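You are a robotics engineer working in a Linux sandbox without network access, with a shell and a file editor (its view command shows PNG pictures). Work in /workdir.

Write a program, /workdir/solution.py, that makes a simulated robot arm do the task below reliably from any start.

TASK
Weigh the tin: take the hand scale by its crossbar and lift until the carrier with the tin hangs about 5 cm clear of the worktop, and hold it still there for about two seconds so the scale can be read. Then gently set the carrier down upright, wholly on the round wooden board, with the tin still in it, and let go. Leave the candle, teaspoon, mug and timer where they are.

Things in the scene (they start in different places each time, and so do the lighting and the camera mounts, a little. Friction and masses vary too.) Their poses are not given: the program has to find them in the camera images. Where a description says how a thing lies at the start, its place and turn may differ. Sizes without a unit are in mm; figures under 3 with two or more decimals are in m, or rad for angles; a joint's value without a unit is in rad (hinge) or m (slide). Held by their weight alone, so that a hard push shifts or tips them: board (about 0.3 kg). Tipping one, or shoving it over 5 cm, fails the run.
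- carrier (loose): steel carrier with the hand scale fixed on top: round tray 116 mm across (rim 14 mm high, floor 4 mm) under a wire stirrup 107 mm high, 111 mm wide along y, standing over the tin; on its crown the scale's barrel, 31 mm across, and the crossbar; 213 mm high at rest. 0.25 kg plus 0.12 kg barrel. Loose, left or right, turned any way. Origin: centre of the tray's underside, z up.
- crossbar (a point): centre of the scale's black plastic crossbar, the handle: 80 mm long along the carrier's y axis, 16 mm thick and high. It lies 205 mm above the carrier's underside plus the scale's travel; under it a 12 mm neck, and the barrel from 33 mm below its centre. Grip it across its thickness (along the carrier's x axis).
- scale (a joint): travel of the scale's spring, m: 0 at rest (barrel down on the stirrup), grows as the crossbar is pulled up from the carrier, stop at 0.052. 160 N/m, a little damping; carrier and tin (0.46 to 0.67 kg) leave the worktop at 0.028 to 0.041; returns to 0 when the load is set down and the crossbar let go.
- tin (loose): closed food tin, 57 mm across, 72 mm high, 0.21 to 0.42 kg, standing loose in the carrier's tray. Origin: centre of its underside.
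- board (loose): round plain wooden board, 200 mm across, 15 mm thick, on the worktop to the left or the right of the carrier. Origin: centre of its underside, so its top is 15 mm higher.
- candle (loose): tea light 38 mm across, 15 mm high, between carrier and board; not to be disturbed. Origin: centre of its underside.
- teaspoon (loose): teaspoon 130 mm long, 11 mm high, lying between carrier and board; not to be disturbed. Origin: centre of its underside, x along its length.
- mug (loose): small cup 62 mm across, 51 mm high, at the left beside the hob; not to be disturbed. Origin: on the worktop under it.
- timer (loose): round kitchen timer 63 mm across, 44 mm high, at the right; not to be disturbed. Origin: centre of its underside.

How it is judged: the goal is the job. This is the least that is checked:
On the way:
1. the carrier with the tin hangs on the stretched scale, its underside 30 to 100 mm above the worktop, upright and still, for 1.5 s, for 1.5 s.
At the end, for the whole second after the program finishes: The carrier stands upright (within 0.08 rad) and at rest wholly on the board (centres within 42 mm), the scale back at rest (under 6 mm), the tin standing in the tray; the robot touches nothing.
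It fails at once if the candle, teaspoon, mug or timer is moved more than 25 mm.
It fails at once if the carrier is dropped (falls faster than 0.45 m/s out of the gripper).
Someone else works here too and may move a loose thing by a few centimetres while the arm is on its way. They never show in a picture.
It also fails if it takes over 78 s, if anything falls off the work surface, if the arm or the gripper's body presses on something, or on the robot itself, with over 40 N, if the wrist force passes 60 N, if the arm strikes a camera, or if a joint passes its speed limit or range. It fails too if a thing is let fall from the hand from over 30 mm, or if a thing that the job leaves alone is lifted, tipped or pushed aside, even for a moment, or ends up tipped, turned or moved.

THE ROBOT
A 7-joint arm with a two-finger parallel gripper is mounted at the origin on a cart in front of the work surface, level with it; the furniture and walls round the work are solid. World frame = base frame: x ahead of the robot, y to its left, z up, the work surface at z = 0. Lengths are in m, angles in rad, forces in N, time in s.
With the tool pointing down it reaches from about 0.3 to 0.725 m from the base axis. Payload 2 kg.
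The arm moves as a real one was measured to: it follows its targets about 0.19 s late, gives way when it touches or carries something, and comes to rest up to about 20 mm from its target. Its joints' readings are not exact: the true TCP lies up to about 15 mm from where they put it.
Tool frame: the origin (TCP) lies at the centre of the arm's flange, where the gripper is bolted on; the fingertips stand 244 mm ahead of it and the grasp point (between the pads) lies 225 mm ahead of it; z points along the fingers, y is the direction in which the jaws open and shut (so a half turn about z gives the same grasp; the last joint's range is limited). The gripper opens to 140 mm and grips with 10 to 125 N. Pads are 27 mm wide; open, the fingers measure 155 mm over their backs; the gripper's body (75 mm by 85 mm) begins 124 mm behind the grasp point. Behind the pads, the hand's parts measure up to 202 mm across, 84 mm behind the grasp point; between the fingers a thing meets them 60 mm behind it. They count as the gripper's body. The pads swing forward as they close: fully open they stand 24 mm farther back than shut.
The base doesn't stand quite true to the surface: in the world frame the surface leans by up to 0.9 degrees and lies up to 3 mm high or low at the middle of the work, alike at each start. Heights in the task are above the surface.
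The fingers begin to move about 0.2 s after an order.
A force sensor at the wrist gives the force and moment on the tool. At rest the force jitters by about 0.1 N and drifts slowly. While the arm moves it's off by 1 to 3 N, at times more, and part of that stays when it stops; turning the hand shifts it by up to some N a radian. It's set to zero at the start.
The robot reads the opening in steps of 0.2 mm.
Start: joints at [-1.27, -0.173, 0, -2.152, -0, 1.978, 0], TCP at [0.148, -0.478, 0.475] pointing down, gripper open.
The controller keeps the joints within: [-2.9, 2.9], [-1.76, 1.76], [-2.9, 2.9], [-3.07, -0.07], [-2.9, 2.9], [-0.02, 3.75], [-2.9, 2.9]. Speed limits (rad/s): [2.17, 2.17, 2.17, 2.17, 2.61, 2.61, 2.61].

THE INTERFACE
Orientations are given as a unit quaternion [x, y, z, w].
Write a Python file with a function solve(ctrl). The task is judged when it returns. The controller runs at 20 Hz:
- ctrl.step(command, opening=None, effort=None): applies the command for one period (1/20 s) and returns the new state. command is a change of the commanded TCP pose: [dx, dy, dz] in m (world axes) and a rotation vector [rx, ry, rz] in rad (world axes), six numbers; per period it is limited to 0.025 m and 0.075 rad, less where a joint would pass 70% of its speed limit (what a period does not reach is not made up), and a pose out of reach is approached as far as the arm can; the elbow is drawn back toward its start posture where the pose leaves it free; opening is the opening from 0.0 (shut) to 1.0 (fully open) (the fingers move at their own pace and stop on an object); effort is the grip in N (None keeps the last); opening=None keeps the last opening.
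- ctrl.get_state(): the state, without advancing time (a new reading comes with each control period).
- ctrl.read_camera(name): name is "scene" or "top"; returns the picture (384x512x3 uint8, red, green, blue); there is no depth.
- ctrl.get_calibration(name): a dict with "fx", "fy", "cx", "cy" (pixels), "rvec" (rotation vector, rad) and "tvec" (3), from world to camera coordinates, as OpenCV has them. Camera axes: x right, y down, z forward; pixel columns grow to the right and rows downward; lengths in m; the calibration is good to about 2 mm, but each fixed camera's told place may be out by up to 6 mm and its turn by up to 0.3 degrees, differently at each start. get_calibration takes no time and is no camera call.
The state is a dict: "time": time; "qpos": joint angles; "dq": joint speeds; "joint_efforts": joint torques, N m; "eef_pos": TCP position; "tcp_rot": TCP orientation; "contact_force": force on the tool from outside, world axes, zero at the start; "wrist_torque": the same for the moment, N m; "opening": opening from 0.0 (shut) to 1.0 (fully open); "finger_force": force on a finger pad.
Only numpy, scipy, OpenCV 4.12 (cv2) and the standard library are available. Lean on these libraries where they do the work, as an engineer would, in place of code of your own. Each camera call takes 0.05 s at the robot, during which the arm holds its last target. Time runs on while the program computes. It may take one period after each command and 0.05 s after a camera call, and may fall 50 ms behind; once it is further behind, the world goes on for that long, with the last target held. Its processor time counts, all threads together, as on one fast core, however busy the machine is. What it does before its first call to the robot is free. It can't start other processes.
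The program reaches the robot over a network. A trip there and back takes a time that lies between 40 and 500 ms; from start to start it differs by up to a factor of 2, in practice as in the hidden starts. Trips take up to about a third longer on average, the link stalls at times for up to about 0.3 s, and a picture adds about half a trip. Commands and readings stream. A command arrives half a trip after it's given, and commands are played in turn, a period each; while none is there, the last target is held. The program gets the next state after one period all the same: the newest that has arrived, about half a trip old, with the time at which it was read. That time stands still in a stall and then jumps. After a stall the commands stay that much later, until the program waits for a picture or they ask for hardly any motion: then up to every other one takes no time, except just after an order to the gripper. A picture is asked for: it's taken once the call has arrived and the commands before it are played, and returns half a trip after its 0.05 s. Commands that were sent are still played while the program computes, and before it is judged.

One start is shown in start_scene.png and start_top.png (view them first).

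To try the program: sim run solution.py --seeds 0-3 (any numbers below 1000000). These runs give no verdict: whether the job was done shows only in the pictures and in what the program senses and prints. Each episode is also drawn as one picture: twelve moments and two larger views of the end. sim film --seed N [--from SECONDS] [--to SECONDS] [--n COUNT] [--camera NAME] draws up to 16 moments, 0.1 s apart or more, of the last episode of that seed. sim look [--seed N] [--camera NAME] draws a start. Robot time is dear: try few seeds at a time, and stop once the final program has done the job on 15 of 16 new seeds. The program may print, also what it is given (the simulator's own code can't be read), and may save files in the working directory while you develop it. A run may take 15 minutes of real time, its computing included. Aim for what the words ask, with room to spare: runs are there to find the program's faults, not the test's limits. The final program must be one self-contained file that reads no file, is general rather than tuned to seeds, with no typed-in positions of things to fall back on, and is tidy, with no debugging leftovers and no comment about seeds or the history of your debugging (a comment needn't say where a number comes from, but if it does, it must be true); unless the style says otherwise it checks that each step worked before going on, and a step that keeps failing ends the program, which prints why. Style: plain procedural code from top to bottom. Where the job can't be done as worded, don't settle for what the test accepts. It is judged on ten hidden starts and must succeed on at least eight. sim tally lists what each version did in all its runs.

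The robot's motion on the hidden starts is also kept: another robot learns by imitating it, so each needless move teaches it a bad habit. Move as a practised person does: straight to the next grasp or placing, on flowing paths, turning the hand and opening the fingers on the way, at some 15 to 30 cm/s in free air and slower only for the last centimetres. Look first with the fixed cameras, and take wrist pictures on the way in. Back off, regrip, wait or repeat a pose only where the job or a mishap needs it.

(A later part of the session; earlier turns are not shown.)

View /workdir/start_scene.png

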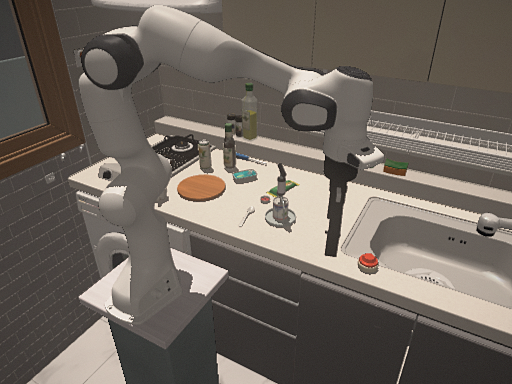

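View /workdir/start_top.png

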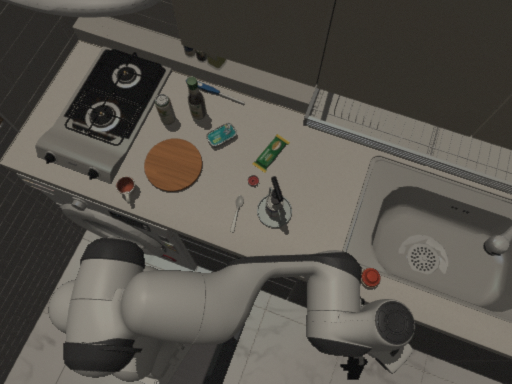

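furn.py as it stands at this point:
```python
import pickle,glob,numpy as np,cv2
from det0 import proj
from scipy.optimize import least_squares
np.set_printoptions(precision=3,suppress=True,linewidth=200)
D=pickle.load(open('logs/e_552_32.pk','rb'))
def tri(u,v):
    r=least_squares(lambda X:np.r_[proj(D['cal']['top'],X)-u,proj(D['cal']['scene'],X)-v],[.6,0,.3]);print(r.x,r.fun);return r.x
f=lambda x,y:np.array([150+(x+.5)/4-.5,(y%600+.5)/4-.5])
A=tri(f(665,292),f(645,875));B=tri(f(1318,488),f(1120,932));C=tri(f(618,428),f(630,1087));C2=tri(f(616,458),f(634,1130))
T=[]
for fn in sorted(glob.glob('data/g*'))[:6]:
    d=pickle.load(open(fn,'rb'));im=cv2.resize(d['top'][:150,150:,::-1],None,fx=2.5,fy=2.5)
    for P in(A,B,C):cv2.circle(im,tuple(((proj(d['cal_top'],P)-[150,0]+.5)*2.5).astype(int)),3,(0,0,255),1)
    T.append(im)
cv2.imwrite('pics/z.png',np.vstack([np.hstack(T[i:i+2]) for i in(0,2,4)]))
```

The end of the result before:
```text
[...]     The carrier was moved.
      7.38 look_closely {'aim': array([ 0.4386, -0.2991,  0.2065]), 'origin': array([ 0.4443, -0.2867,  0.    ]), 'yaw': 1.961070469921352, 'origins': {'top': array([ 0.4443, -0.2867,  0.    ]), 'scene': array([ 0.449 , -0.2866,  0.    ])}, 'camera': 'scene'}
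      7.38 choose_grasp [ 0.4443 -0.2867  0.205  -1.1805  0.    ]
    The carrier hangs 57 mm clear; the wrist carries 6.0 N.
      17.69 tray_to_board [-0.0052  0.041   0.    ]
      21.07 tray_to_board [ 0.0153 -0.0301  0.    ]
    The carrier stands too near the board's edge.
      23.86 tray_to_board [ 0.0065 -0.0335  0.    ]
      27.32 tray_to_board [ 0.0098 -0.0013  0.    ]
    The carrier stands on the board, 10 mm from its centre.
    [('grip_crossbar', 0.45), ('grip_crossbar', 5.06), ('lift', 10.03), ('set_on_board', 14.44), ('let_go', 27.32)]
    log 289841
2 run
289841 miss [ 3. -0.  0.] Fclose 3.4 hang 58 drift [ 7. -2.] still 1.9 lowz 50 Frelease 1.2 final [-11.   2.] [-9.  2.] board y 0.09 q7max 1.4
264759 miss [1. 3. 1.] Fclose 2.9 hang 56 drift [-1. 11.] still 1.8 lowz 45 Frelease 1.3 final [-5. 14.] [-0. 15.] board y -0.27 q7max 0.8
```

```bash
cd /workdir; sed -i 's/(5, 95, 30)/(5, 80, 22)/' solution.py; cat solution.py; awk 'length>120{print FILENAME": "FNR}' solution.py
```

```text
"""Weigh the tin: lift the hand scale by its crossbar, hold it still, set it on the board.

Lengths are in m, angles in rad, forces in N. The "grasp point" is the point between the pads.
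"""
import cv2
import numpy as np
from scipy.optimize import least_squares, minimize
from scipy.spatial.transform import Rotation

# The things
BAR_HEIGHT = 0.205
BOARD_RADIUS, BOARD_HEIGHT = 0.100, 0.015
TRAY_RADIUS = 0.058
SPRING = 160.0
BARREL_WEIGHT = 0.12 * 9.81
TRAVEL_RANGE = (0.028, 0.041)       # the scale's travel with the carrier hanging

# The robot and its room
PERIOD = 0.05
ARM_DELAY = 0.19
GRASP_POINT = np.array([0.0, 0.0, 0.225])
FULL_OPENING = 0.140
SAG_RISING, SAG_SINKING = 0.021, 0.016      # the loaded arm ends up this far under its target
DRAW_IN = 0.005                     # going down, the hand ends up this far towards the base
LAST_JOINT_LIMIT = 2.7
# Fixed furniture at the wrist's height, measured from the pictures: the wall cabinet's front, the cooker hood's rim.
CABINET_X = 0.625
HOOD_CENTRE, HOOD_RADIUS = np.array([0.755, 0.390]), 0.282
CLEARANCE = 0.025
WORK_AREA = ((0.32, 0.64), (-0.44, 0.40))

# The plan
HOVER = 0.065                       # grasp point above the crossbar for the close look
GRIP_ABOVE = 0.002                  # keeps the fingertips well off the barrel
HANG_HEIGHT = 0.050
LOW_HOVER = 0.016                   # tray above the board for the last look
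MAX_OFF_CENTRE = 0.027              # the tray is wholly on the board up to 0.042
HOLD_TIME = 2.0
APPROACH_OPENING = 0.090
GRIP_FORCE = 60.0
LEANS = np.linspace(-0.35, 0.35, 15)
CARRY_TURNS = np.linspace(-1.2, 1.2, 17)
ATTEMPTS = 3

# What counts as seen
MIN_CARRIER_SCORE = 0.55            # near the expected place, where the hand may hide some of it
MIN_SEARCH_SCORE = 0.85             # in the whole work area
MIN_DISC_SCORE = 0.22
MIN_FINGER_SHARE = 0.45

UP = np.array([0.0, 0.0, 1.0])


class Failure(Exception):
    """A step did not work and cannot be put right."""


# ---------------------------------------------------------------- pictures

def take_view(ctrl, name):
    """A picture with its projection matrix and the robot's state at that moment."""
    image = ctrl.read_camera(name)
    cal = ctrl.get_calibration(name)
    rotation = Rotation.from_rotvec(cal["rvec"]).as_matrix()
    intrinsics = np.array([[cal["fx"], 0, cal["cx"]], [0, cal["fy"], cal["cy"]], [0, 0, 1]])
    return {"name": name, "image": image, "state": ctrl.get_state(),
            "matrix": intrinsics @ np.column_stack([rotation, cal["tvec"]])}


def project(view, points):
    pixels = points @ view["matrix"][:, :3].T + view["matrix"][:, 3]
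    return pixels[..., :2] / pixels[..., 2:]


def mean_response(view, response, places, points):
    """Mean of a response picture over a model's points, for each place of the model."""
    pixels = project(view, places[:, None] + points).astype(np.float32)
    return cv2.remap(response, pixels, None, cv2.INTER_LINEAR).mean(axis=1)


def silhouette(view, parts, origin=(0, 0), size=(512, 384), zoom=1):
    """Mask of convex parts, in a window of the picture that may be enlarged."""
    mask = np.zeros((size[1] * zoom, size[0] * zoom), np.uint8)
    for part in parts:
        pixels = (project(view, part) - origin + 0.5) * zoom - 0.5
        cv2.fillConvexPoly(mask, cv2.convexHull(np.int32(np.round(pixels * 16))), 1, shift=4)
    return mask


def grid(x_range, y_range, height, step):
    x, y = np.meshgrid(np.arange(*x_range, step), np.arange(*y_range, step))
    return np.column_stack([x.ravel(), y.ravel(), np.full(x.size, height)])


def area_around(point, reach):
    return (point[0] - reach, point[0] + reach), (point[1] - reach, point[1] + reach)


# ---------------------------------------------------------------- shapes

def circle(radius, z, count):
    angle = np.linspace(0, 2 * np.pi, count, endpoint=False)
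    return np.column_stack([radius * np.cos(angle), radius * np.sin(angle), np.full(count, z)])


def cylinder(radius, z0, z1):
    return np.vstack([circle(radius, z0, 12), circle(radius, z1, 12)])


def prism(half_width, outline):
    """An outline in (y, z), drawn out along x."""
    return np.array([(x, y, z) for x in (-half_width, half_width) for y, z in outline])


def turn(yaw):
    return Rotation.from_rotvec(yaw * UP)


# The carrier's dark features, with the crossbar along x.
RIM = circle(TRAY_RADIUS - 0.001, 0.008, 40)
CAP = circle(0.008, 0.169, 6)
BAR = np.linspace([-0.036, 0, BAR_HEIGHT], [0.036, 0, BAR_HEIGHT], 13)
STIRRUP = np.vstack([np.linspace([x, 0, 0.02], [x, 0, 0.09], 8) for x in (-0.054, 0.054)])
HANDLE_PARTS = [cylinder(0.008, -0.04, 0.04)[:, ::-1] + BAR_HEIGHT * UP, cylinder(0.016, 0.164, 0.172)]

# One finger's pad, inner link and outer link at APPROACH_OPENING, in the tool frame; fitted to pictures.
FINGER = [prism(0.0115, [(0.046, 0.2355), (0.0505, 0.2355), (0.057, 0.157), (0.046, 0.157)]),
          prism(0.0105, [(0.0045, 0.075), (0.018, 0.070), (0.059, 0.169), (0.050, 0.1715)]),
          prism(0.0105, [(0.0555, 0.095), (0.0645, 0.0875), (0.0745, 0.161), (0.0615, 0.1645)])]

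# The wrist in the tool frame: the bulge on the last link, and the column over the flange.
BULGE = turn(np.pi / 4).apply(prism(0.044, [(y, z) for y in (-0.03, 0.03) for z in (-0.04, 0)]) + [0.044, 0, 0])
WRIST_TOP = cylinder(0.047, -0.19, -0.12)
WRIST_OUTLINE = np.vstack([BULGE, circle(0.047, 0, 12), WRIST_TOP])


def hand_parts(state):
    """The fingers, and the hand and wrist that can hide them, as convex parts in the world."""
    fingers = FINGER + [part * [1, -1, 1] for part in FINGER]
    sixth_joint = cylinder(0.052, -0.052, 0.052)[:, [0, 2, 1]] + [-0.088, 0, -0.107]
    sixth_link = turn(-state["qpos"][6]).apply(np.vstack([sixth_joint, cylinder(0.05, -0.19, -0.05)]))
    wrist = [cylinder(0.046, -0.06, 0.075), BULGE, sixth_link]
    tool = Rotation.from_quat(state["tcp_rot"])
    return [[tool.apply(part) + state["eef_pos"] for part in parts] for parts in (fingers, wrist)]


# ---------------------------------------------------------------- finding things

def dark_line_response(view, inner, outer):
    """How much darker each pixel is than its surroundings."""
    level = np.log(view["image"].max(axis=2).astype(np.float32) + 15)
    return cv2.GaussianBlur(level, (0, 0), outer) - cv2.GaussianBlur(level, (0, 0), inner)


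def find_carrier(view, area, height=0.0, min_score=MIN_CARRIER_SCORE):
    """The carrier's origin and the crossbar's heading, or None if it is not seen in the area."""
    fingers, wrist = hand_parts(view["state"])
    seen = 1 - cv2.dilate(silhouette(view, fingers + wrist), np.ones((5, 5), np.uint8))
    thick = np.tanh(dark_line_response(view, 1.0, 4.0) / 0.6) * seen
    thin = np.tanh(dark_line_response(view, 0.6, 1.6) / 0.08) * seen

    def round_score(places):
        return mean_response(view, thin, places, RIM) + 0.3 * mean_response(view, thick, places, CAP)

    def turned_score(places, yaw):
        return (mean_response(view, thick, places, turn(yaw).apply(BAR))
                + 0.3 * mean_response(view, thin, places, turn(yaw).apply(STIRRUP)))

    def misfit(pose):
        place = np.array([[pose[0], pose[1], height]])
        return -float(round_score(place)[0] + turned_score(place, pose[2])[0])

    places = grid(*area, height, 0.004)
    scores = round_score(places)
    best = np.argsort(scores)[-150:]
    yaws = np.linspace(0, np.pi, 24, endpoint=False)
    table = np.array([scores[best] + turned_score(places[best], yaw) for yaw in yaws])
    row, column = np.unravel_index(table.argmax(), table.shape)
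    start = np.append(places[best[column], :2], yaws[row])
    simplex = np.vstack([start, start + np.diag([0.003, 0.003, 0.1])])
    fit = minimize(misfit, start, method="Nelder-Mead", options={"initial_simplex": simplex, "maxfev": 60})
    if -fit.fun < min_score:
        return None
    return {"origin": np.append(fit.x[:2], height), "yaw": fit.x[2], "score": -fit.fun}


def find_disc(view, sign, radius, height, area):
    """Centre of a level disc that is wood (sign 1) or lies over wood (sign -1), or None if too little edge is seen."""
    hsv = cv2.cvtColor(view["image"], cv2.COLOR_RGB2HSV)
    wood = cv2.GaussianBlur(cv2.inRange(hsv, (5, 80, 22), (24, 255, 255)) / np.float32(255), (0, 0), 1.5)
    inside, outside = circle(radius - 0.005, height, 36), circle(radius + 0.005, height, 36)
    for step in (0.006, 0.001):
        places = grid(*area, 0.0, step)
        scores = sign * (mean_response(view, wood, places, inside) - mean_response(view, wood, places, outside))
        centre = places[scores.argmax()]
        area = area_around(centre, 0.008)
    return centre if scores.max() > MIN_DISC_SCORE else None


def find_finger_shift(view, carrier):
    """Pixels by which the fingers are seen off the place that the joints' readings give, or None.

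    A weight matrix comes with it: a finger whose tip is hidden fixes the shift only across itself.
    """
    zoom, reach = 3, 9
    fingers, wrist = hand_parts(view["state"])
    x, y, width, height = cv2.boundingRect(np.int32(project(view, np.vstack(fingers))))
    origin, size = np.array([x, y]) - reach - 4, np.array([width, height]) + 2 * (reach + 4)

    def edges(picture):
        return np.dstack(np.gradient(cv2.GaussianBlur(picture.astype(np.float32), (0, 0), 0.6 * zoom)))

    def clear_of(parts):
        hidden = cv2.dilate(silhouette(view, parts, origin, size, zoom), np.ones((3 * zoom, 3 * zoom), np.uint8))
        return np.float32(1 - hidden)[..., None]

    window = cv2.getRectSubPix(view["image"], tuple(size.tolist()), tuple(origin + (size - 1) / 2))
    window = cv2.resize(window.max(axis=2), None, fx=zoom, fy=zoom, interpolation=cv2.INTER_CUBIC)
    model = silhouette(view, fingers, origin, size, zoom)
    black = np.percentile(window[model > 0], 10)
    usable = clear_of([turn(carrier["yaw"]).apply(part) + carrier["origin"] for part in HANDLE_PARTS])
    found = edges(np.clip((black + 70 - window) / 60, 0, 1)) * usable
    margin = reach * zoom
    expected = (edges(model) * clear_of(wrist))[margin:-margin, margin:-margin]
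    _, peak, _, (x, y) = cv2.minMaxLoc(cv2.matchTemplate(found, expected, cv2.TM_CCORR))
    matched = np.s_[y:y + expected.shape[0], x:x + expected.shape[1]]
    if peak <= MIN_FINGER_SHARE * np.sum(expected ** 2 * usable[matched]):
        return None
    agreement = found[matched].reshape(-1, 2).T @ expected.reshape(-1, 2)
    strengths, directions = np.linalg.eigh((agreement + agreement.T) / 2)
    weights = np.sqrt(np.clip(strengths - 1, 0, 10) / 5)
    return (np.array([x, y]) - margin) / zoom, weights[:, None] * directions.T


def look_for_board(ctrl):
    """The board's centre and the view it was seen in; the scene camera helps if the arm hides it."""
    for name in ("top", "scene"):
        view = take_view(ctrl, name)
        board = find_disc(view, 1, BOARD_RADIUS, BOARD_HEIGHT / 2, WORK_AREA)
        if board is not None:
            return board, view
    raise Failure("the board is not to be seen")


def look_closely(ctrl, near):
    """With the hand over the carrier: where the joints must read the grasp point to have it on the crossbar.

    Fingers and carrier are measured in the same pictures, so the errors of the
    cameras' mounts and of the joints' readings both drop out.
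    """
    views = [take_view(ctrl, name) for name in ("top", "scene")]
    sightings = [(find_carrier(view, area_around(near, 0.07)), view) for view in views]
    sightings = [(carrier, view) for carrier, view in sightings if carrier is not None]
    if not sightings:
        return None
    clearest, clearest_view = max(sightings, key=lambda sighting: sighting[0]["score"])
    origins = {view["name"]: clearest["origin"] for view in views}
    wanted = []
    for carrier, view in sightings:
        if np.linalg.norm(carrier["origin"] - clearest["origin"]) > 0.035:
            continue
        origins[view["name"]] = carrier["origin"]
        match = find_finger_shift(view, carrier)
        if match is not None:
            shift, weight = match
            wanted.append((view, project(view, carrier["origin"] + BAR_HEIGHT * UP) - shift, weight))
    if not wanted:
        return None
    bar = origins["top"] + BAR_HEIGHT * UP

    def misfit(point):
        """What the pictures leave open is taken from the joints' readings, good to about 10 mm."""
        in_pictures = [weight @ (project(view, point) - pixel) for view, pixel, weight in wanted]
        return np.concatenate(in_pictures + [(point - bar) / 0.010])

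    aim = least_squares(misfit, bar).x
    if np.linalg.norm(aim - bar) > 0.035:
        return None
    return {"aim": aim, "origin": origins["top"], "yaw": clearest["yaw"], "origins": origins,
            "camera": clearest_view["name"]}


# ---------------------------------------------------------------- poses: grasp point x, y, z, yaw, lean

def tool_rotation(pose):
    """Pointing down, turned by the yaw, and leaning about the direction in which the jaws shut."""
    return Rotation.from_euler("ZYX", np.insert(pose[..., 3:], 2, np.pi, axis=-1))


def flange_position(pose):
    return pose[:3] - tool_rotation(pose).apply(GRASP_POINT)


def grasp_point(state):
    return state["eef_pos"] + Rotation.from_quat(state["tcp_rot"]).apply(GRASP_POINT)


def shifted(pose, offset):
    return pose + np.append(offset, [0, 0])


def outward(point):
    return np.append(point[:2] / np.linalg.norm(point[:2]), 0)


def last_joint(pose):
    return np.arctan2(pose[..., 1], pose[..., 0]) - pose[..., 3]


def poses_at(point, yaws, leans):
    yaws, leans = np.broadcast_arrays(yaws, leans)
    return np.column_stack([np.tile(point, (len(yaws), 1)), yaws, leans])


def awkwardness(poses):
    """Penalty for each pose for bringing the wrist near the furniture, or the last joint near its limit."""
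    axes = tool_rotation(poses).inv().as_matrix()
    wrist = poses[:, None, :3] + (WRIST_OUTLINE - GRASP_POINT) @ axes
    to_cabinet = CABINET_X - wrist[..., 0].max(axis=1)
    to_hood = np.linalg.norm(wrist[:, -len(WRIST_TOP):, :2] - HOOD_CENTRE, axis=2).min(axis=1) - HOOD_RADIUS
    return (300 * np.maximum(0, CLEARANCE - np.minimum(to_cabinet, to_hood))
            + 100 * np.maximum(0, np.abs(last_joint(poses)) - LAST_JOINT_LIMIT))


def choose_grasp(now, carrier, board):
    """The grip on the crossbar that is easiest from here to the board.

    A half turn gives the same grip, and so does a lean along the crossbar, which takes the wrist away from
    the furniture. The lean can't change once gripped, so it allows for the board being pushed towards the hood.
    """
    choices = np.meshgrid(carrier["yaw"] + np.pi * np.arange(-2, 2), LEANS, CARRY_TURNS)
    yaws, leans, turns = (choice.ravel() for choice in choices)
    grasps = poses_at(carrier["origin"] + BAR_HEIGHT * UP, yaws, leans)
    places = poses_at(board + BAR_HEIGHT * UP, yaws + turns, leans)
    to_hood = HOOD_CENTRE - board[:2]
    pushed = shifted(places, np.append(0.035 * to_hood / np.linalg.norm(to_hood), 0))
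    effort = (np.abs(yaws - now[3]) + np.abs(last_joint(grasps) - last_joint(now)) + 2 * np.abs(turns)
              + 4 * np.abs(leans) + 3 * np.abs(leans - now[4])
              + awkwardness(grasps) + awkwardness(places) + awkwardness((grasps + places) / 2)
              + 0.3 * awkwardness(pushed))
    return grasps[effort.argmin()]


def carry_pose(pose, move, z):
    """The pose after a level move, at a new height, turned about the vertical no more than is needed there."""
    poses = poses_at(np.append(pose[:2] + move[:2], z), pose[3] + CARRY_TURNS, pose[4])
    return poses[np.argmin(2 * np.abs(CARRY_TURNS) + awkwardness(poses))]


# ---------------------------------------------------------------- moving

def send(arm, pose, opening=None):
    """One control period towards a pose; the opening is in m."""
    move = flange_position(pose) - flange_position(arm["target"])
    rotate = (tool_rotation(pose) * tool_rotation(arm["target"]).inv()).as_rotvec()
    arm["target"] = pose
    share = None if opening is None else opening / FULL_OPENING
    return arm["ctrl"].step(np.append(move, rotate), share, GRIP_FORCE)


def ease(cruise, ramp):
    """Progress from 0 to 1, period by period, of a move that takes `cruise` s at full speed and `ramp` s to reach it."""
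    peak_time = max(min(ramp, np.sqrt(cruise * ramp)), PERIOD)
    time = np.arange(PERIOD / 2, max(cruise, peak_time) + peak_time, PERIOD)
    pace = np.sin(np.pi / 2 * np.minimum(np.minimum(time, time[::-1]) / peak_time, 1)) ** 2
    return np.cumsum(pace) / pace.sum()


def glide(arm, goal, speed, z_speed, ramp, overlap=60.0, arch=0.0, opening=None):
    """Move smoothly to a pose, on a path arched upward by `arch`.

    The change of height begins with the level part of the move, or `overlap` s before that ends if this is later.
    """
    start = arm["target"]
    change = goal - start
    level = ease(max(np.linalg.norm(change[:2]) / speed, abs(change[3]) / 1.2, abs(change[4]) / 0.4,
                     abs(last_joint(goal) - last_joint(start)) / 1.3), ramp)
    height = ease(abs(change[2]) / z_speed, ramp)
    height = np.pad(height, (max(0, len(level) - int(overlap / PERIOD)), 0))
    count = max(len(level), len(height))
    level, height = (np.pad(progress, (0, count - len(progress)), "edge") for progress in (level, height))
    path = start + np.outer(level, change)
    path[:, 2] = start[2] + height * change[2] + arch * np.sin(np.pi * np.arange(1, count + 1) / count) ** 2
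    for pose in path:
        send(arm, pose, opening)


def wait(arm, seconds, until=lambda state: False):
    """Keep the target for some seconds of the robot's time, or until a condition holds; returns the states."""
    states = [arm["ctrl"].get_state()]
    while states[-1]["time"] < states[0]["time"] + seconds and not until(states[-1]):
        states.append(send(arm, arm["target"]))
    return states


def catch_up(arm):
    """Give the arm the time by which it follows late, so that the next picture shows it at rest."""
    for _ in range(int(ARM_DELAY / PERIOD)):
        send(arm, arm["target"])


def settle(arm):
    """Wait until the hand is at rest; returns the states over which it was."""
    catch_up(arm)
    for _ in range(15):
        states = wait(arm, 0.14)
        if np.linalg.norm(grasp_point(states[-1]) - grasp_point(states[0])) < 0.001:
            return states
    raise Failure("the arm does not come to rest")


def upward_force(states):
    return np.mean([state["contact_force"][2] for state in states])


def holds_crossbar(state):
    return 0.010 < state["opening"] * FULL_OPENING < 0.020 and state["finger_force"] > GRIP_FORCE / 2


# ---------------------------------------------------------------- the steps

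def grip_crossbar(arm, grasp, board):
    """Reach over the carrier, look again, go down and grip. Returns what the later steps need, or None."""
    ctrl = arm["ctrl"]
    hover = shifted(grasp, HOVER * UP)
    far = np.linalg.norm(hover[:2] - arm["target"][:2])
    glide(arm, hover, 0.28, 0.12, 0.6, arch=0.08 * far, opening=APPROACH_OPENING)
    catch_up(arm)
    carrier = look_closely(ctrl, grasp)
    if carrier is None:
        print("The carrier and the fingers were not both seen.")
        return None

    above = ctrl.get_state()
    aim = carrier["aim"] + GRIP_ABOVE * UP
    goal = choose_grasp(hover, carrier, board)
    goal[:3] = aim + DRAW_IN * outward(aim)
    glide(arm, goal, 0.12, 0.12, 0.45, overlap=0.7)

    catch_up(arm)
    last_seen = carrier["origins"][carrier["camera"]]
    check = find_carrier(take_view(ctrl, carrier["camera"]), area_around(last_seen, 0.07))
    state = ctrl.get_state()
    if state["contact_force"][2] - above["contact_force"][2] > 5.0:
        print("The fingers met something on the way down.")
        return None
    if check is not None and np.linalg.norm(check["origin"] - last_seen) > 0.008:
        print("The carrier was moved.")
        return None
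    miss = aim - grasp_point(state)
    if np.linalg.norm(miss) > 0.006:
        glide(arm, shifted(goal, miss), 0.05, 0.05, 0.3)

    free = [send(arm, arm["target"], 0.012 + (APPROACH_OPENING - 0.012) * rest ** 2) for rest in np.linspace(0.9, 0, 12)]
    send(arm, arm["target"], 0.0)
    state = wait(arm, 1.5, holds_crossbar)[-1]
    if not holds_crossbar(state):
        print("The fingers did not shut on the crossbar.")
        return None
    return {"target_z": arm["target"][2], "z": grasp_point(state)[2], "free_force": upward_force(free), "carrier": carrier}


def lift(arm, grip):
    """Lift until the carrier hangs clear. Returns the load, the scale's travel and the time since which it hangs still."""
    rise = HANG_HEIGHT + np.mean(TRAVEL_RANGE) + SAG_RISING
    for _ in range(ATTEMPTS):
        glide(arm, shifted(arm["target"], rise * UP), 0.07, 0.07, 0.6)
        states = settle(arm) + wait(arm, 0.4)
        load = grip["free_force"] - upward_force(states)
        if load < 2.5 or not holds_crossbar(states[-1]):
            raise Failure("the carrier did not come up with the hand")
        travel = np.clip((load - BARREL_WEIGHT) / SPRING, *TRAVEL_RANGE)
        height = grasp_point(states[-1])[2] - grip["z"] - travel
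        rise = HANG_HEIGHT - height
        if abs(rise) < 0.013:
            print(f"The carrier hangs {1000 * height:.0f} mm clear; the wrist carries {load:.1f} N.")
            return load, travel, states[0]["time"]
    raise Failure("the carrier could not be brought to the weighing height")


def tray_to_board(arm, grip, height):
    """The level move from the held tray, which is at about this height, to the board's centre."""
    board, view = look_for_board(arm["ctrl"])
    if not holds_crossbar(view["state"]):
        raise Failure("the crossbar slipped from the fingers")
    carrier = grip["carrier"]
    under_hand = grasp_point(view["state"]) - carrier["aim"] + carrier["origins"][view["name"]]
    tray = find_disc(view, -1, TRAY_RADIUS, height + 0.007, area_around(under_hand, 0.04))
    return (board - (under_hand if tray is None else tray)) * [1, 1, 0]


def lower(arm, goal, load):
    """Lower until the board carries the load and the spring is slack."""
    hanging_force = upward_force([arm["ctrl"].get_state()])
    glide(arm, goal, 0.08, 0.04, 0.4, overlap=0.45)
    for _ in range(ATTEMPTS):
        carried = load - (upward_force(settle(arm)) - hanging_force)
        travel = (carried - BARREL_WEIGHT) / SPRING
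        if travel < 0.004:
            return
        glide(arm, shifted(arm["target"], -min(travel + 0.002, 0.012) * UP), 0.03, 0.03, 0.3)
    raise Failure("the board does not take the carrier's weight")


def set_on_board(arm, grip, move, load, travel):
    """Carry to just above the board, line up with it afresh and set down; again if the board was moved meanwhile."""
    rest_z = grip["target_z"] + BOARD_HEIGHT
    sag = SAG_SINKING
    for _ in range(ATTEMPTS):
        glide(arm, carry_pose(arm["target"], move, rest_z + travel + LOW_HOVER + sag), 0.22, 0.05, 0.8, overlap=1.3)
        catch_up(arm)
        lower(arm, carry_pose(arm["target"], tray_to_board(arm, grip, BOARD_HEIGHT + LOW_HOVER), rest_z), load)
        off_centre = np.linalg.norm(tray_to_board(arm, grip, BOARD_HEIGHT))
        if off_centre < MAX_OFF_CENTRE:
            print(f"The carrier stands on the board, {1000 * off_centre:.0f} mm from its centre.")
            return
        print("The carrier stands too near the board's edge.")
        move, sag = np.zeros(3), SAG_RISING
    raise Failure("the carrier could not be set in the middle of the board")


def let_go(arm):
    def clear(state):
        return state["opening"] * FULL_OPENING > 0.025

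    send(arm, arm["target"], APPROACH_OPENING)
    if not clear(wait(arm, 1.5, clear)[-1]):
        raise Failure("the fingers do not open")
    glide(arm, shifted(arm["target"], 0.07 * UP), 0.16, 0.16, 0.4)


def weigh_tin(ctrl):
    state = ctrl.get_state()
    heading = Rotation.from_quat(state["tcp_rot"]).apply([1, 0, 0])
    arm = {"ctrl": ctrl, "target": np.append(grasp_point(state), [np.arctan2(heading[1], heading[0]), 0])}

    board, view = look_for_board(ctrl)
    carrier = (find_carrier(view, WORK_AREA, min_score=MIN_SEARCH_SCORE)
               or find_carrier(take_view(ctrl, "scene"), WORK_AREA, min_score=MIN_SEARCH_SCORE))
    if carrier is None:
        raise Failure("the carrier is not to be seen")
    grasp = choose_grasp(arm["target"], carrier, board)

    for _ in range(ATTEMPTS):
        grip = grip_crossbar(arm, grasp, board)
        if grip is not None:
            break
    else:
        raise Failure("the crossbar could not be gripped")

    load, travel, still_since = lift(arm, grip)
    board, view = look_for_board(ctrl)
    wait(arm, still_since + HOLD_TIME - ARM_DELAY - view["state"]["time"])

    move = board - grip["carrier"]["origins"][view["name"]] + DRAW_IN * outward(board)
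    set_on_board(arm, grip, move, load, travel)
    let_go(arm)


def solve(ctrl):
    try:
        weigh_tin(ctrl)
    except Failure as failure:
        print(f"Stopped: {failure}.")
solution.py: 362
solution.py: 454
solution.py: 460
solution.py: 464
```

```bash
cd /workdir; python - <<'E'
s=open('solution.py').read()
def rep(a,b):
    global s
    assert s.count(a)==1,a
    s=s.replace(a,b)
rep("WORK_AREA = ((0.32, 0.64), (-0.44, 0.40))\n","")
rep("LAST_JOINT_LIMIT = 2.7\n","LAST_JOINT_LIMIT = 2.7\nWORK_AREA = ((0.32, 0.64), (-0.44, 0.40))   # x and y ranges of the worktop that are searched\n\n")
rep("# The robot and its room","# The robot")
rep("area, height=0.0, min_score","area, min_score")
rep("[[pose[0], pose[1], height]]","[[pose[0], pose[1], 0.0]]")
rep("grid(*area, height, 0.004)","grid(*area, 0.004)")
rep("np.append(fit.x[:2], height)","np.append(fit.x[:2], 0.0)")
rep("grid(*area, 0.0, step)","grid(*area, step)")
rep("def grid(x_range, y_range, height, step):","def grid(x_range, y_range, step):\n    \"\"\"Places on the worktop.\"\"\"")
rep("np.full(x.size, height)","np.zeros(x.size)")
rep("overlap=60.0","overlap=np.inf")
rep("(max(0, len(level) - int(overlap / PERIOD)), 0)","(round(max(0, len(level) - overlap / PERIOD)), 0)")
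rep("Progress from 0 to 1, period by period, of a move that takes `cruise` s at full speed and `ramp` s to reach it.","Progress from 0 to 1, by periods, of a move that takes `cruise` s at full speed and `ramp` s to reach it.")
rep("    free = [send(arm, arm[\"target\"], 0.012 + (APPROACH_OPENING - 0.012) * rest ** 2) for rest in np.linspace(0.9, 0, 12)]\n",
"    # The fingers slow down as they near the crossbar; meanwhile the wrist's force without load is read.\n    openings = 0.012 + (APPROACH_OPENING - 0.012) * np.linspace(0.9, 0, 12) ** 2\n    free_force = upward_force([send(arm, arm[\"target\"], opening) for opening in openings])\n")
rep('"free_force": upward_force(free)','"free_force": free_force')
rep("Returns the load, the scale's travel and the time since which it hangs still.","Returns the load, the scale's travel and the time it came to rest.")
rep("HOLD_TIME - ARM_DELAY - view","HOLD_TIME - view")
rep("def weigh_tin(ctrl):\n","def weigh_tin(ctrl):\n")
rep("def let_go(arm):\n","def let_go(arm):\n    \"\"\"Open the fingers and rise clear of the crossbar.\"\"\"\n")
import shutil;shutil.copy('solution.py','sol_eval.py')
open('solution.py','w').write(s)
import pickle,glob,os,numpy as np,sol_eval as S
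for f in sorted(glob.glob('logs/r_*'),key=os.path.getmtime)[-8:]:
    D=pickle.load(open(f,'rb'));L=D['L'];t=np.array([l[0]['time'] for l in L]);G=np.array([S.grasp_point(l[0]) for l in L]);F=np.array([l[0]['contact_force'][2] for l in L])
    g=S.grasp_point([p[2] for p in D['P'] if p[3]=='lift'][0]);m=np.where(np.linalg.norm(G-g,axis=1)<.001)[0];ts=t[m]
    print('still %.2f'%np.ptp(ts),'Fz std first .5 s %.2f, later %.2f'%(F[m][ts<ts[0]+.5].std(),F[m][(ts>ts[0]+.5)&(ts<ts[-1]-.5)].std()))
E
awk 'length>120{print FILENAME": "FNR}' solution.py; sim run solution.py --seeds 100-107
```

```text
still 2.04 Fz std first .5 s 0.06, later 0.11
still 2.52 Fz std first .5 s 0.15, later 0.11
still 2.41 Fz std first .5 s 0.18, later 0.13
still 2.38 Fz std first .5 s 0.11, later 0.09
still 2.35 Fz std first .5 s 0.10, later 0.07
still 2.50 Fz std first .5 s 0.28, later 0.12
still 2.56 Fz std first .5 s 0.11, later 0.08
still 2.39 Fz std first .5 s 0.13, later 0.09
seed 100: ran (20.44 s, 0.19 s of it while the program computed)
  peaks (forces smoothed over 0.04 s; joint_speed as a share of its limit): {'wrist_N': 6.45, 'joint_speed': 0.29}
  printed:
    The carrier hangs 55 mm clear; the wrist carries 6.4 N.
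    The carrier stands on the board, 5 mm from its centre.
seed 101: ran (21.7 s, 0.18 s of it while the program computed)
  peaks (forces smoothed over 0.04 s; joint_speed as a share of its limit): {'wrist_N': 8.1, 'joint_speed': 0.27}
  printed:
    The carrier hangs 42 mm clear; the wrist carries 7.6 N.
    The carrier stands on the board, 10 mm from its centre.
seed 102: ran (19.27 s, 0.18 s of it while the program computed)
  peaks (forces smoothed over 0.04 s; joint_speed as a share of its limit): {'wrist_N': 7.4, 'joint_speed': 0.23}; upsets: ['board was moved 26 mm at 14.2 s']
  printed:
    The carrier hangs 49 mm clear; the wrist carries 6.8 N.
    The carrier stands on the board, 27 mm from its centre.
seed 103: ran (20.42 s, 0.2 s of it while the program computed)
  peaks (forces smoothed over 0.04 s; joint_speed as a share of its limit): {'wrist_N': 6.06, 'joint_speed': 0.24}; upsets: ['board was moved 18 mm at 13.9 s']
  printed:
    The carrier hangs 55 mm clear; the wrist carries 5.9 N.
    The carrier stands on the board, 9 mm from its centre.
seed 104: ran (19.64 s, 0.17 s of it while the program computed)
  peaks (forces smoothed over 0.04 s; joint_speed as a share of its limit): {'wrist_N': 7.86, 'joint_speed': 0.16}
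  printed:
    The carrier hangs 43 mm clear; the wrist carries 7.5 N.
    The carrier stands on the board, 3 mm from its centre.
seed 105: ran (26.07 s, 0.19 s of it while the program computed)
  peaks (forces smoothed over 0.04 s; joint_speed as a share of its limit): {'wrist_N': 7.47, 'joint_speed': 0.17}; upsets: ['board was moved 29 mm at 16.1 s']
  printed:
    The carrier hangs 47 mm clear; the wrist carries 7.4 N.
    The carrier stands too near the board's edge.
    The carrier stands on the board, 12 mm from its centre.
seed 106: ran (21.0 s, 0.16 s of it while the program computed)
  peaks (forces smoothed over 0.04 s; joint_speed as a share of its limit): {'wrist_N': 7.13, 'joint_speed': 0.28}
  printed:
    The carrier hangs 53 mm clear; the wrist carries 6.1 N.
    The carrier stands on the board, 9 mm from its centre.
seed 107: ran (18.93 s, 0.17 s of it while the program computed)
  peaks (forces smoothed over 0.04 s; joint_speed as a share of its limit): {'wrist_N': 7.32, 'joint_speed': 0.25}
  printed:
    The carrier hangs 51 mm clear; the wrist carries 6.6 N.
    The carrier stands on the board, 5 mm from its centre.
seed 100 drawn, picture: /workdir/pics/film_54_100.png
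seed 101 drawn, picture: /workdir/pics/film_54_101.png
seed 102 drawn, picture: /workdir/pics/film_54_102.png
seed 103 drawn, picture: /workdir/pics/film_54_103.png
seed 104 drawn, picture: /workdir/pics/film_54_104.png
seed 105 drawn, picture: /workdir/pics/film_54_105.png
seed 106 drawn, picture: /workdir/pics/film_54_106.png
seed 107 drawn, picture: /workdir/pics/film_54_107.png
8 run
```

```bash
cd /workdir; cat > ends.py <<'E'
import cv2,sys,numpy as np,glob
T=[]
for s in range(int(sys.argv[1]),int(sys.argv[2])+1):
    im=cv2.imread(sorted(glob.glob(f'pics/film_*_{s}.png'))[-1])[675:]
    t=np.hstack([im[100:340,90:470],im[130:370,740:1040]]);cv2.putText(t,str(s),(4,18),0,.6,(0,0,255),2);T.append(t)
T+=[0*T[0]]*(-len(T)%3)
cv2.imwrite('pics/z.png',np.vstack([np.hstack(T[i:i+3]) for i in range(0,len(T),3)]))
E
python ends.py 100 107
```

View /workdir/pics/z.png

View /workdir/pics/film_54_105.png

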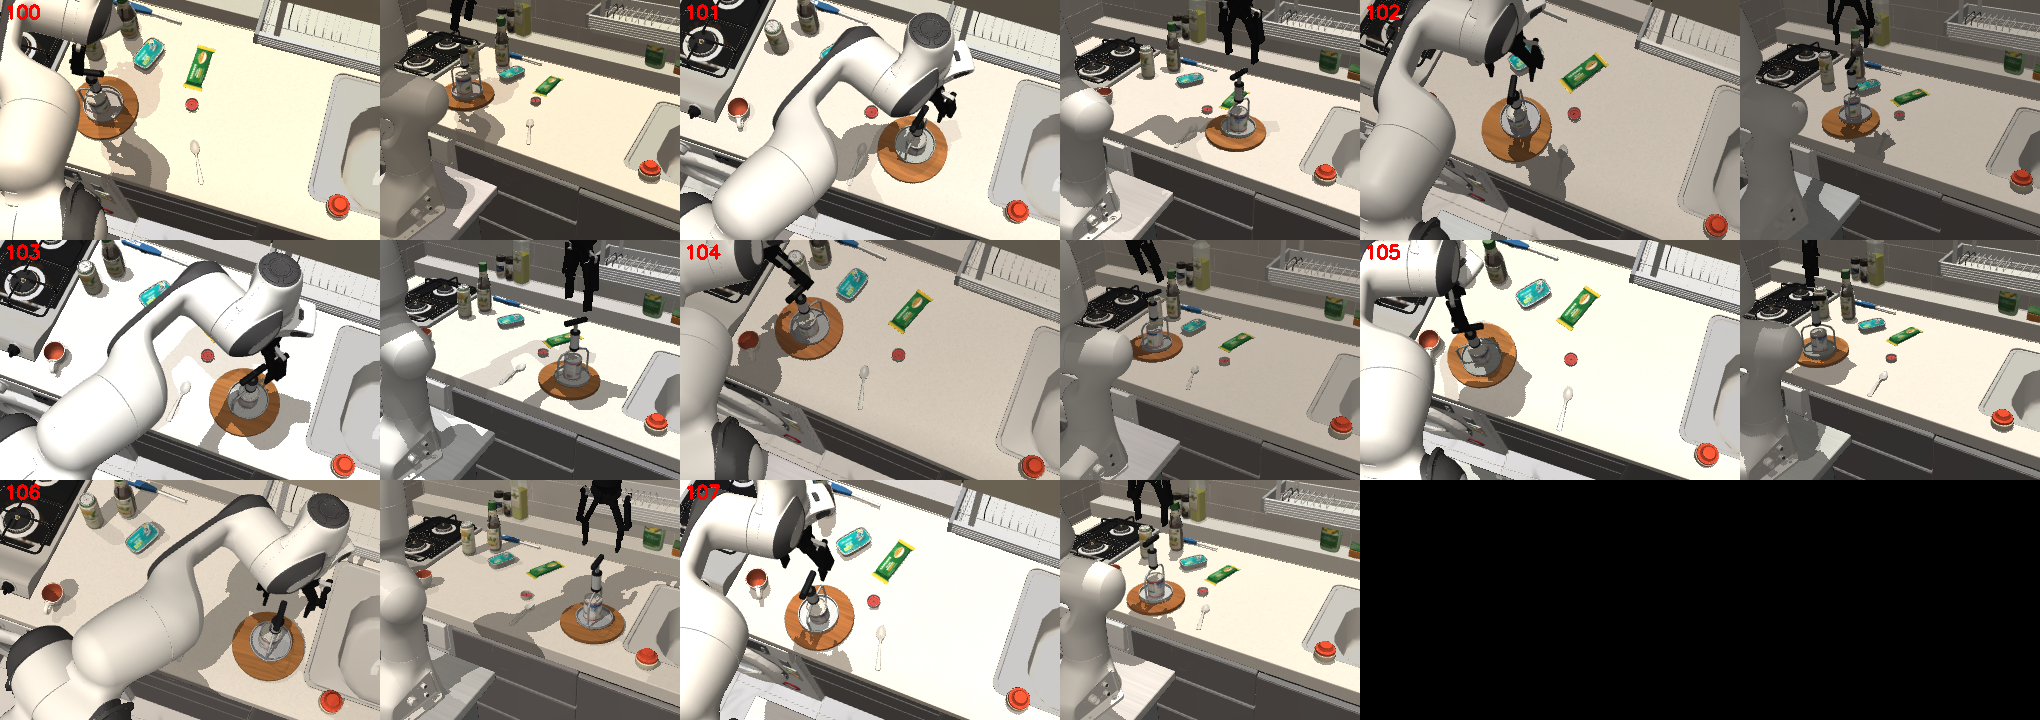

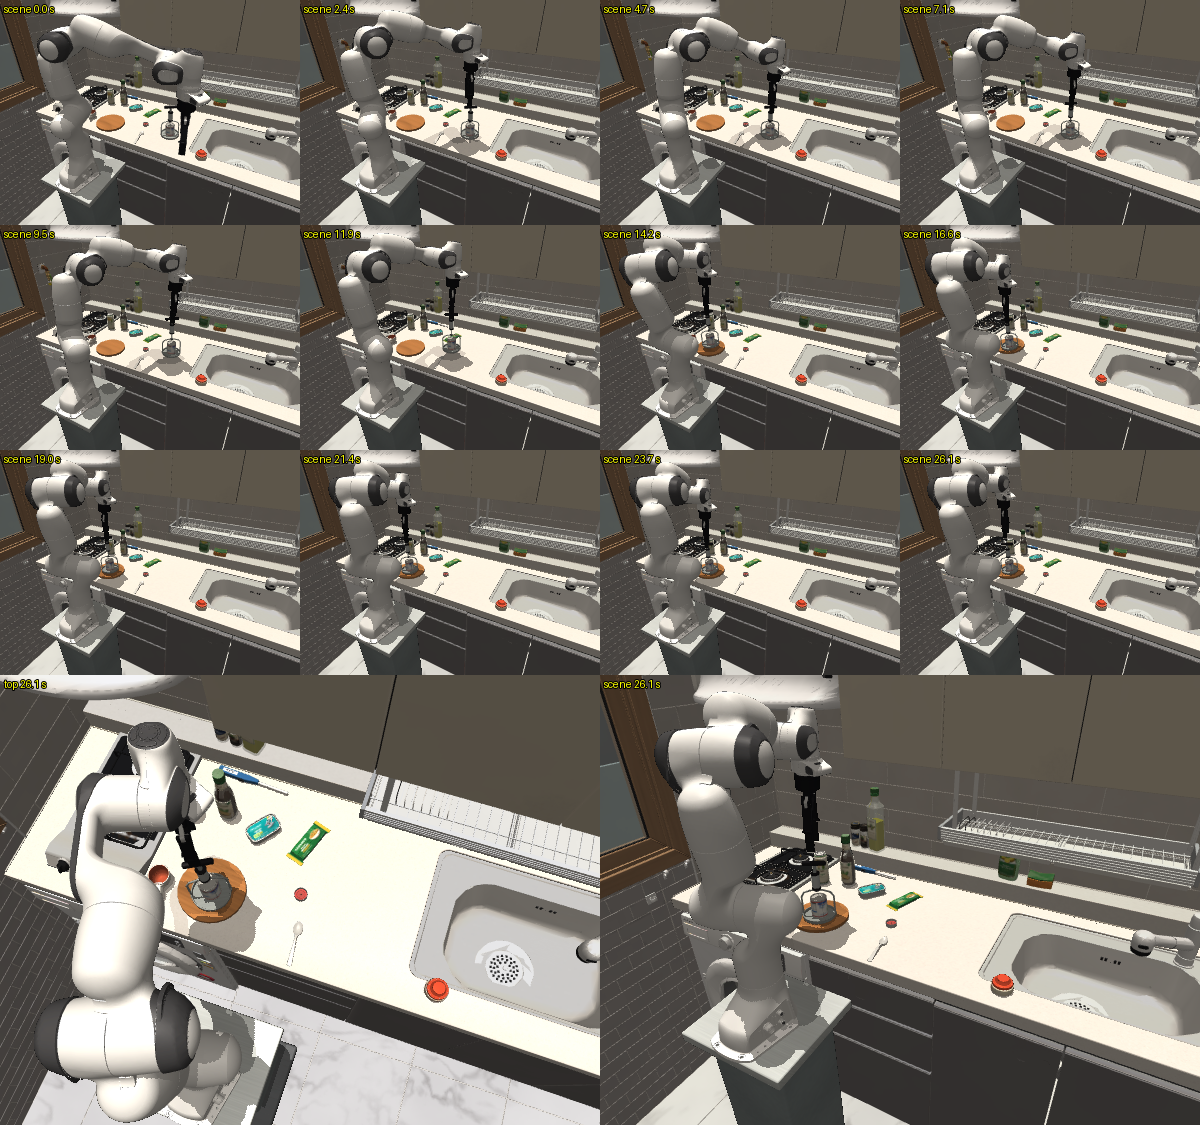

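```bash
cd /workdir; sim run solution.py --seeds 108-115 | grep -v drawn; python ends.py 108 115; sim tally
```

View /workdir/pics/z.png

```text
seed 108: ran (19.19 s, 0.2 s of it while the program computed)
  peaks (forces smoothed over 0.04 s; joint_speed as a share of its limit): {'wrist_N': 6.72, 'joint_speed': 0.37}; upsets: ['board was moved 27 mm at 14.3 s']
  printed:
    The carrier hangs 52 mm clear; the wrist carries 6.7 N.
    The carrier stands on the board, 27 mm from its centre.
seed 109: ran (20.52 s, 0.2 s of it while the program computed)
  peaks (forces smoothed over 0.04 s; joint_speed as a share of its limit): {'wrist_N': 7.79, 'joint_speed': 0.28}
  printed:
    The carrier hangs 47 mm clear; the wrist carries 6.9 N.
    The carrier stands on the board, 11 mm from its centre.
seed 110: ran (20.14 s, 0.16 s of it while the program computed)
  peaks (forces smoothed over 0.04 s; joint_speed as a share of its limit): {'wrist_N': 8.14, 'joint_speed': 0.39}
  printed:
    The carrier hangs 41 mm clear; the wrist carries 7.6 N.
    The carrier stands on the board, 10 mm from its centre.
seed 111: ran (18.44 s, 0.17 s of it while the program computed)
  peaks (forces smoothed over 0.04 s; joint_speed as a share of its limit): {'wrist_N': 7.04, 'joint_speed': 0.27}
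  printed:
    The carrier hangs 54 mm clear; the wrist carries 6.2 N.
    The carrier stands on the board, 6 mm from its centre.
seed 112: ran (20.8 s, 0.17 s of it while the program computed)
  peaks (forces smoothed over 0.04 s; joint_speed as a share of its limit): {'wrist_N': 7.3, 'joint_speed': 0.17}
  printed:
    The carrier hangs 49 mm clear; the wrist carries 6.8 N.
    The carrier stands on the board, 3 mm from its centre.
seed 113: ran (20.1 s, 0.16 s of it while the program computed)
  peaks (forces smoothed over 0.04 s; joint_speed as a share of its limit): {'wrist_N': 8.23, 'joint_speed': 0.33}
  printed:
    The carrier hangs 43 mm clear; the wrist carries 7.8 N.
    The carrier stands on the board, 11 mm from its centre.
seed 114: ran (20.04 s, 0.19 s of it while the program computed)
  peaks (forces smoothed over 0.04 s; joint_speed as a share of its limit): {'wrist_N': 8.09, 'joint_speed': 0.33}
  printed:
    The carrier hangs 41 mm clear; the wrist carries 7.7 N.
    The carrier stands on the board, 4 mm from its centre.
seed 115: ran (19.85 s, 0.18 s of it while the program computed)
  peaks (forces smoothed over 0.04 s; joint_speed as a share of its limit): {'wrist_N': 8.03, 'joint_speed': 0.28}
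  printed:
    The carrier hangs 42 mm clear; the wrist carries 7.5 N.
    The carrier stands on the board, 6 mm from its centre.
8 run
version 1, grab.py: 4 runs, on seeds 0-3; peak wrist force 0 N, highest fall 0 mm, largest shift of a thing to be left alone 0 mm
version 2, grab.py: 12 runs, on seeds 4-15; peak wrist force 0 N, highest fall 0 mm, largest shift of a thing to be left alone 0 mm
version 3, exp1.py: 2 runs, on seeds 1-2; peak wrist force 11 N, highest fall 0 mm, largest shift of a thing to be left alone 0 mm
version 4, exp2.py: 2 runs, on seeds 7-8; peak wrist force 2 N, highest fall 0 mm, largest shift of a thing to be left alone 0 mm
version 5, dev.py: 4 runs, on seeds 1-4; peak wrist force 8 N, highest fall 0 mm, largest shift of a thing to be left alone 0 mm
version 6, dev.py: 6 runs, on seeds 5-10; peak wrist force 9 N, highest fall 1 mm, largest shift of a thing to be left alone 0 mm
version 7, dev.py: 8 runs, on seeds 8-9,11-16; peak wrist force 13 N, highest fall 0 mm, largest shift of a thing to be left alone 0 mm
version 8, dev.py: 6 runs, on seeds 9,13,16-19; peak wrist force 8 N, highest fall 0 mm, largest shift of a thing to be left alone 0 mm
version 9, dev.py: 2 runs, on seeds 20-21; peak wrist force 6 N, highest fall 0 mm, largest shift of a thing to be left alone 0 mm
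version 10, solution.py as it stands: 16 runs, on seeds 100-115; peak wrist force 8 N, highest fall 0 mm, largest shift of a thing to be left alone 0 mm
```

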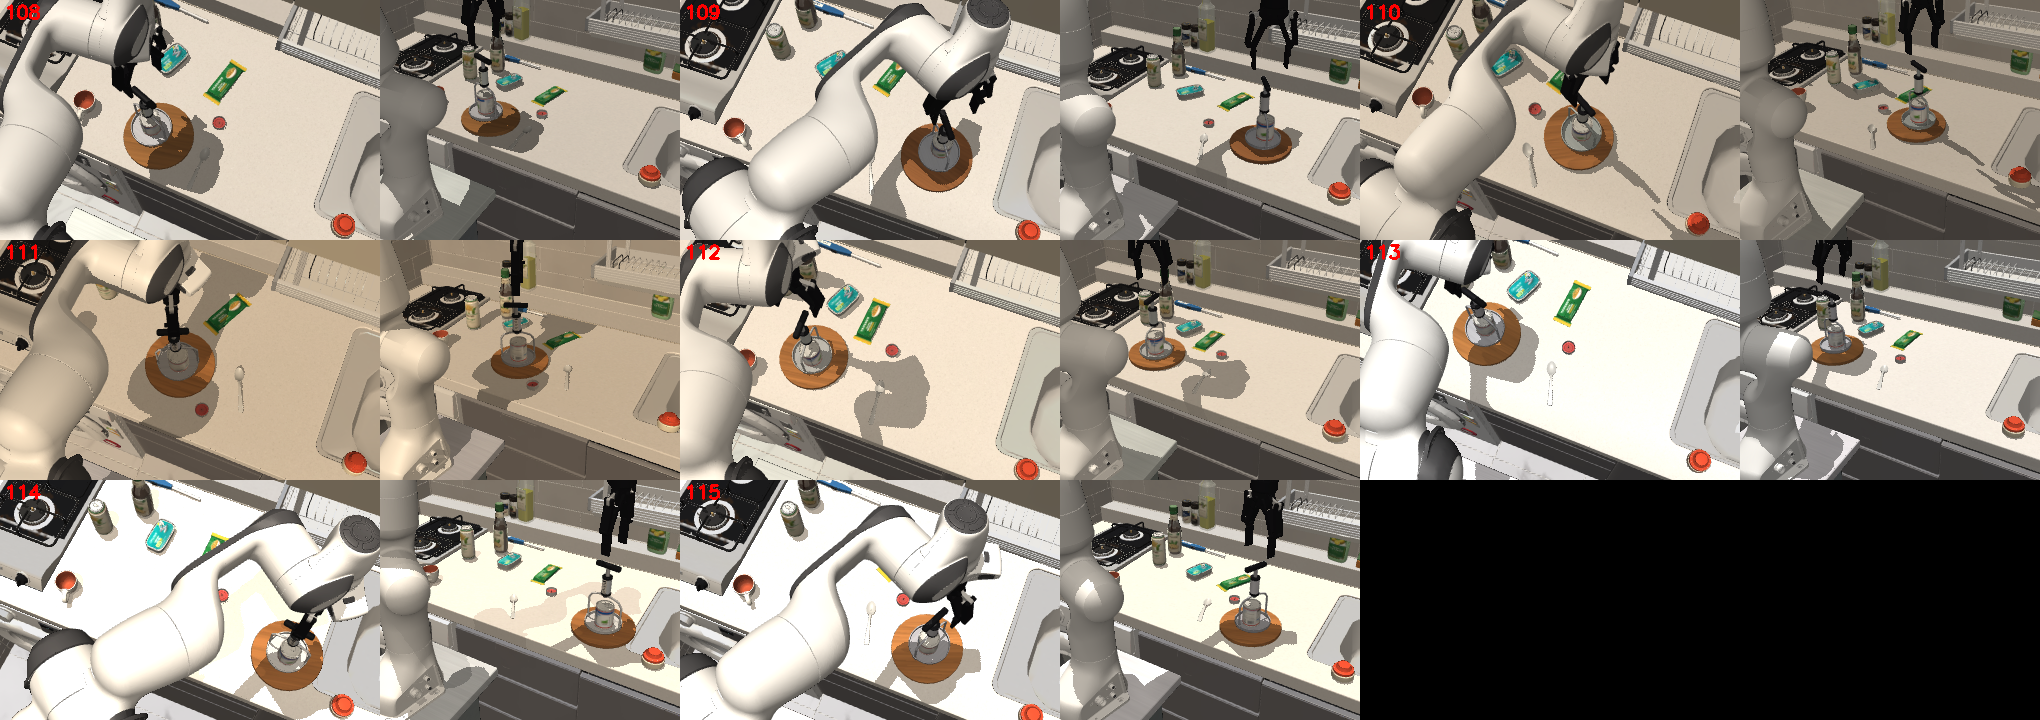

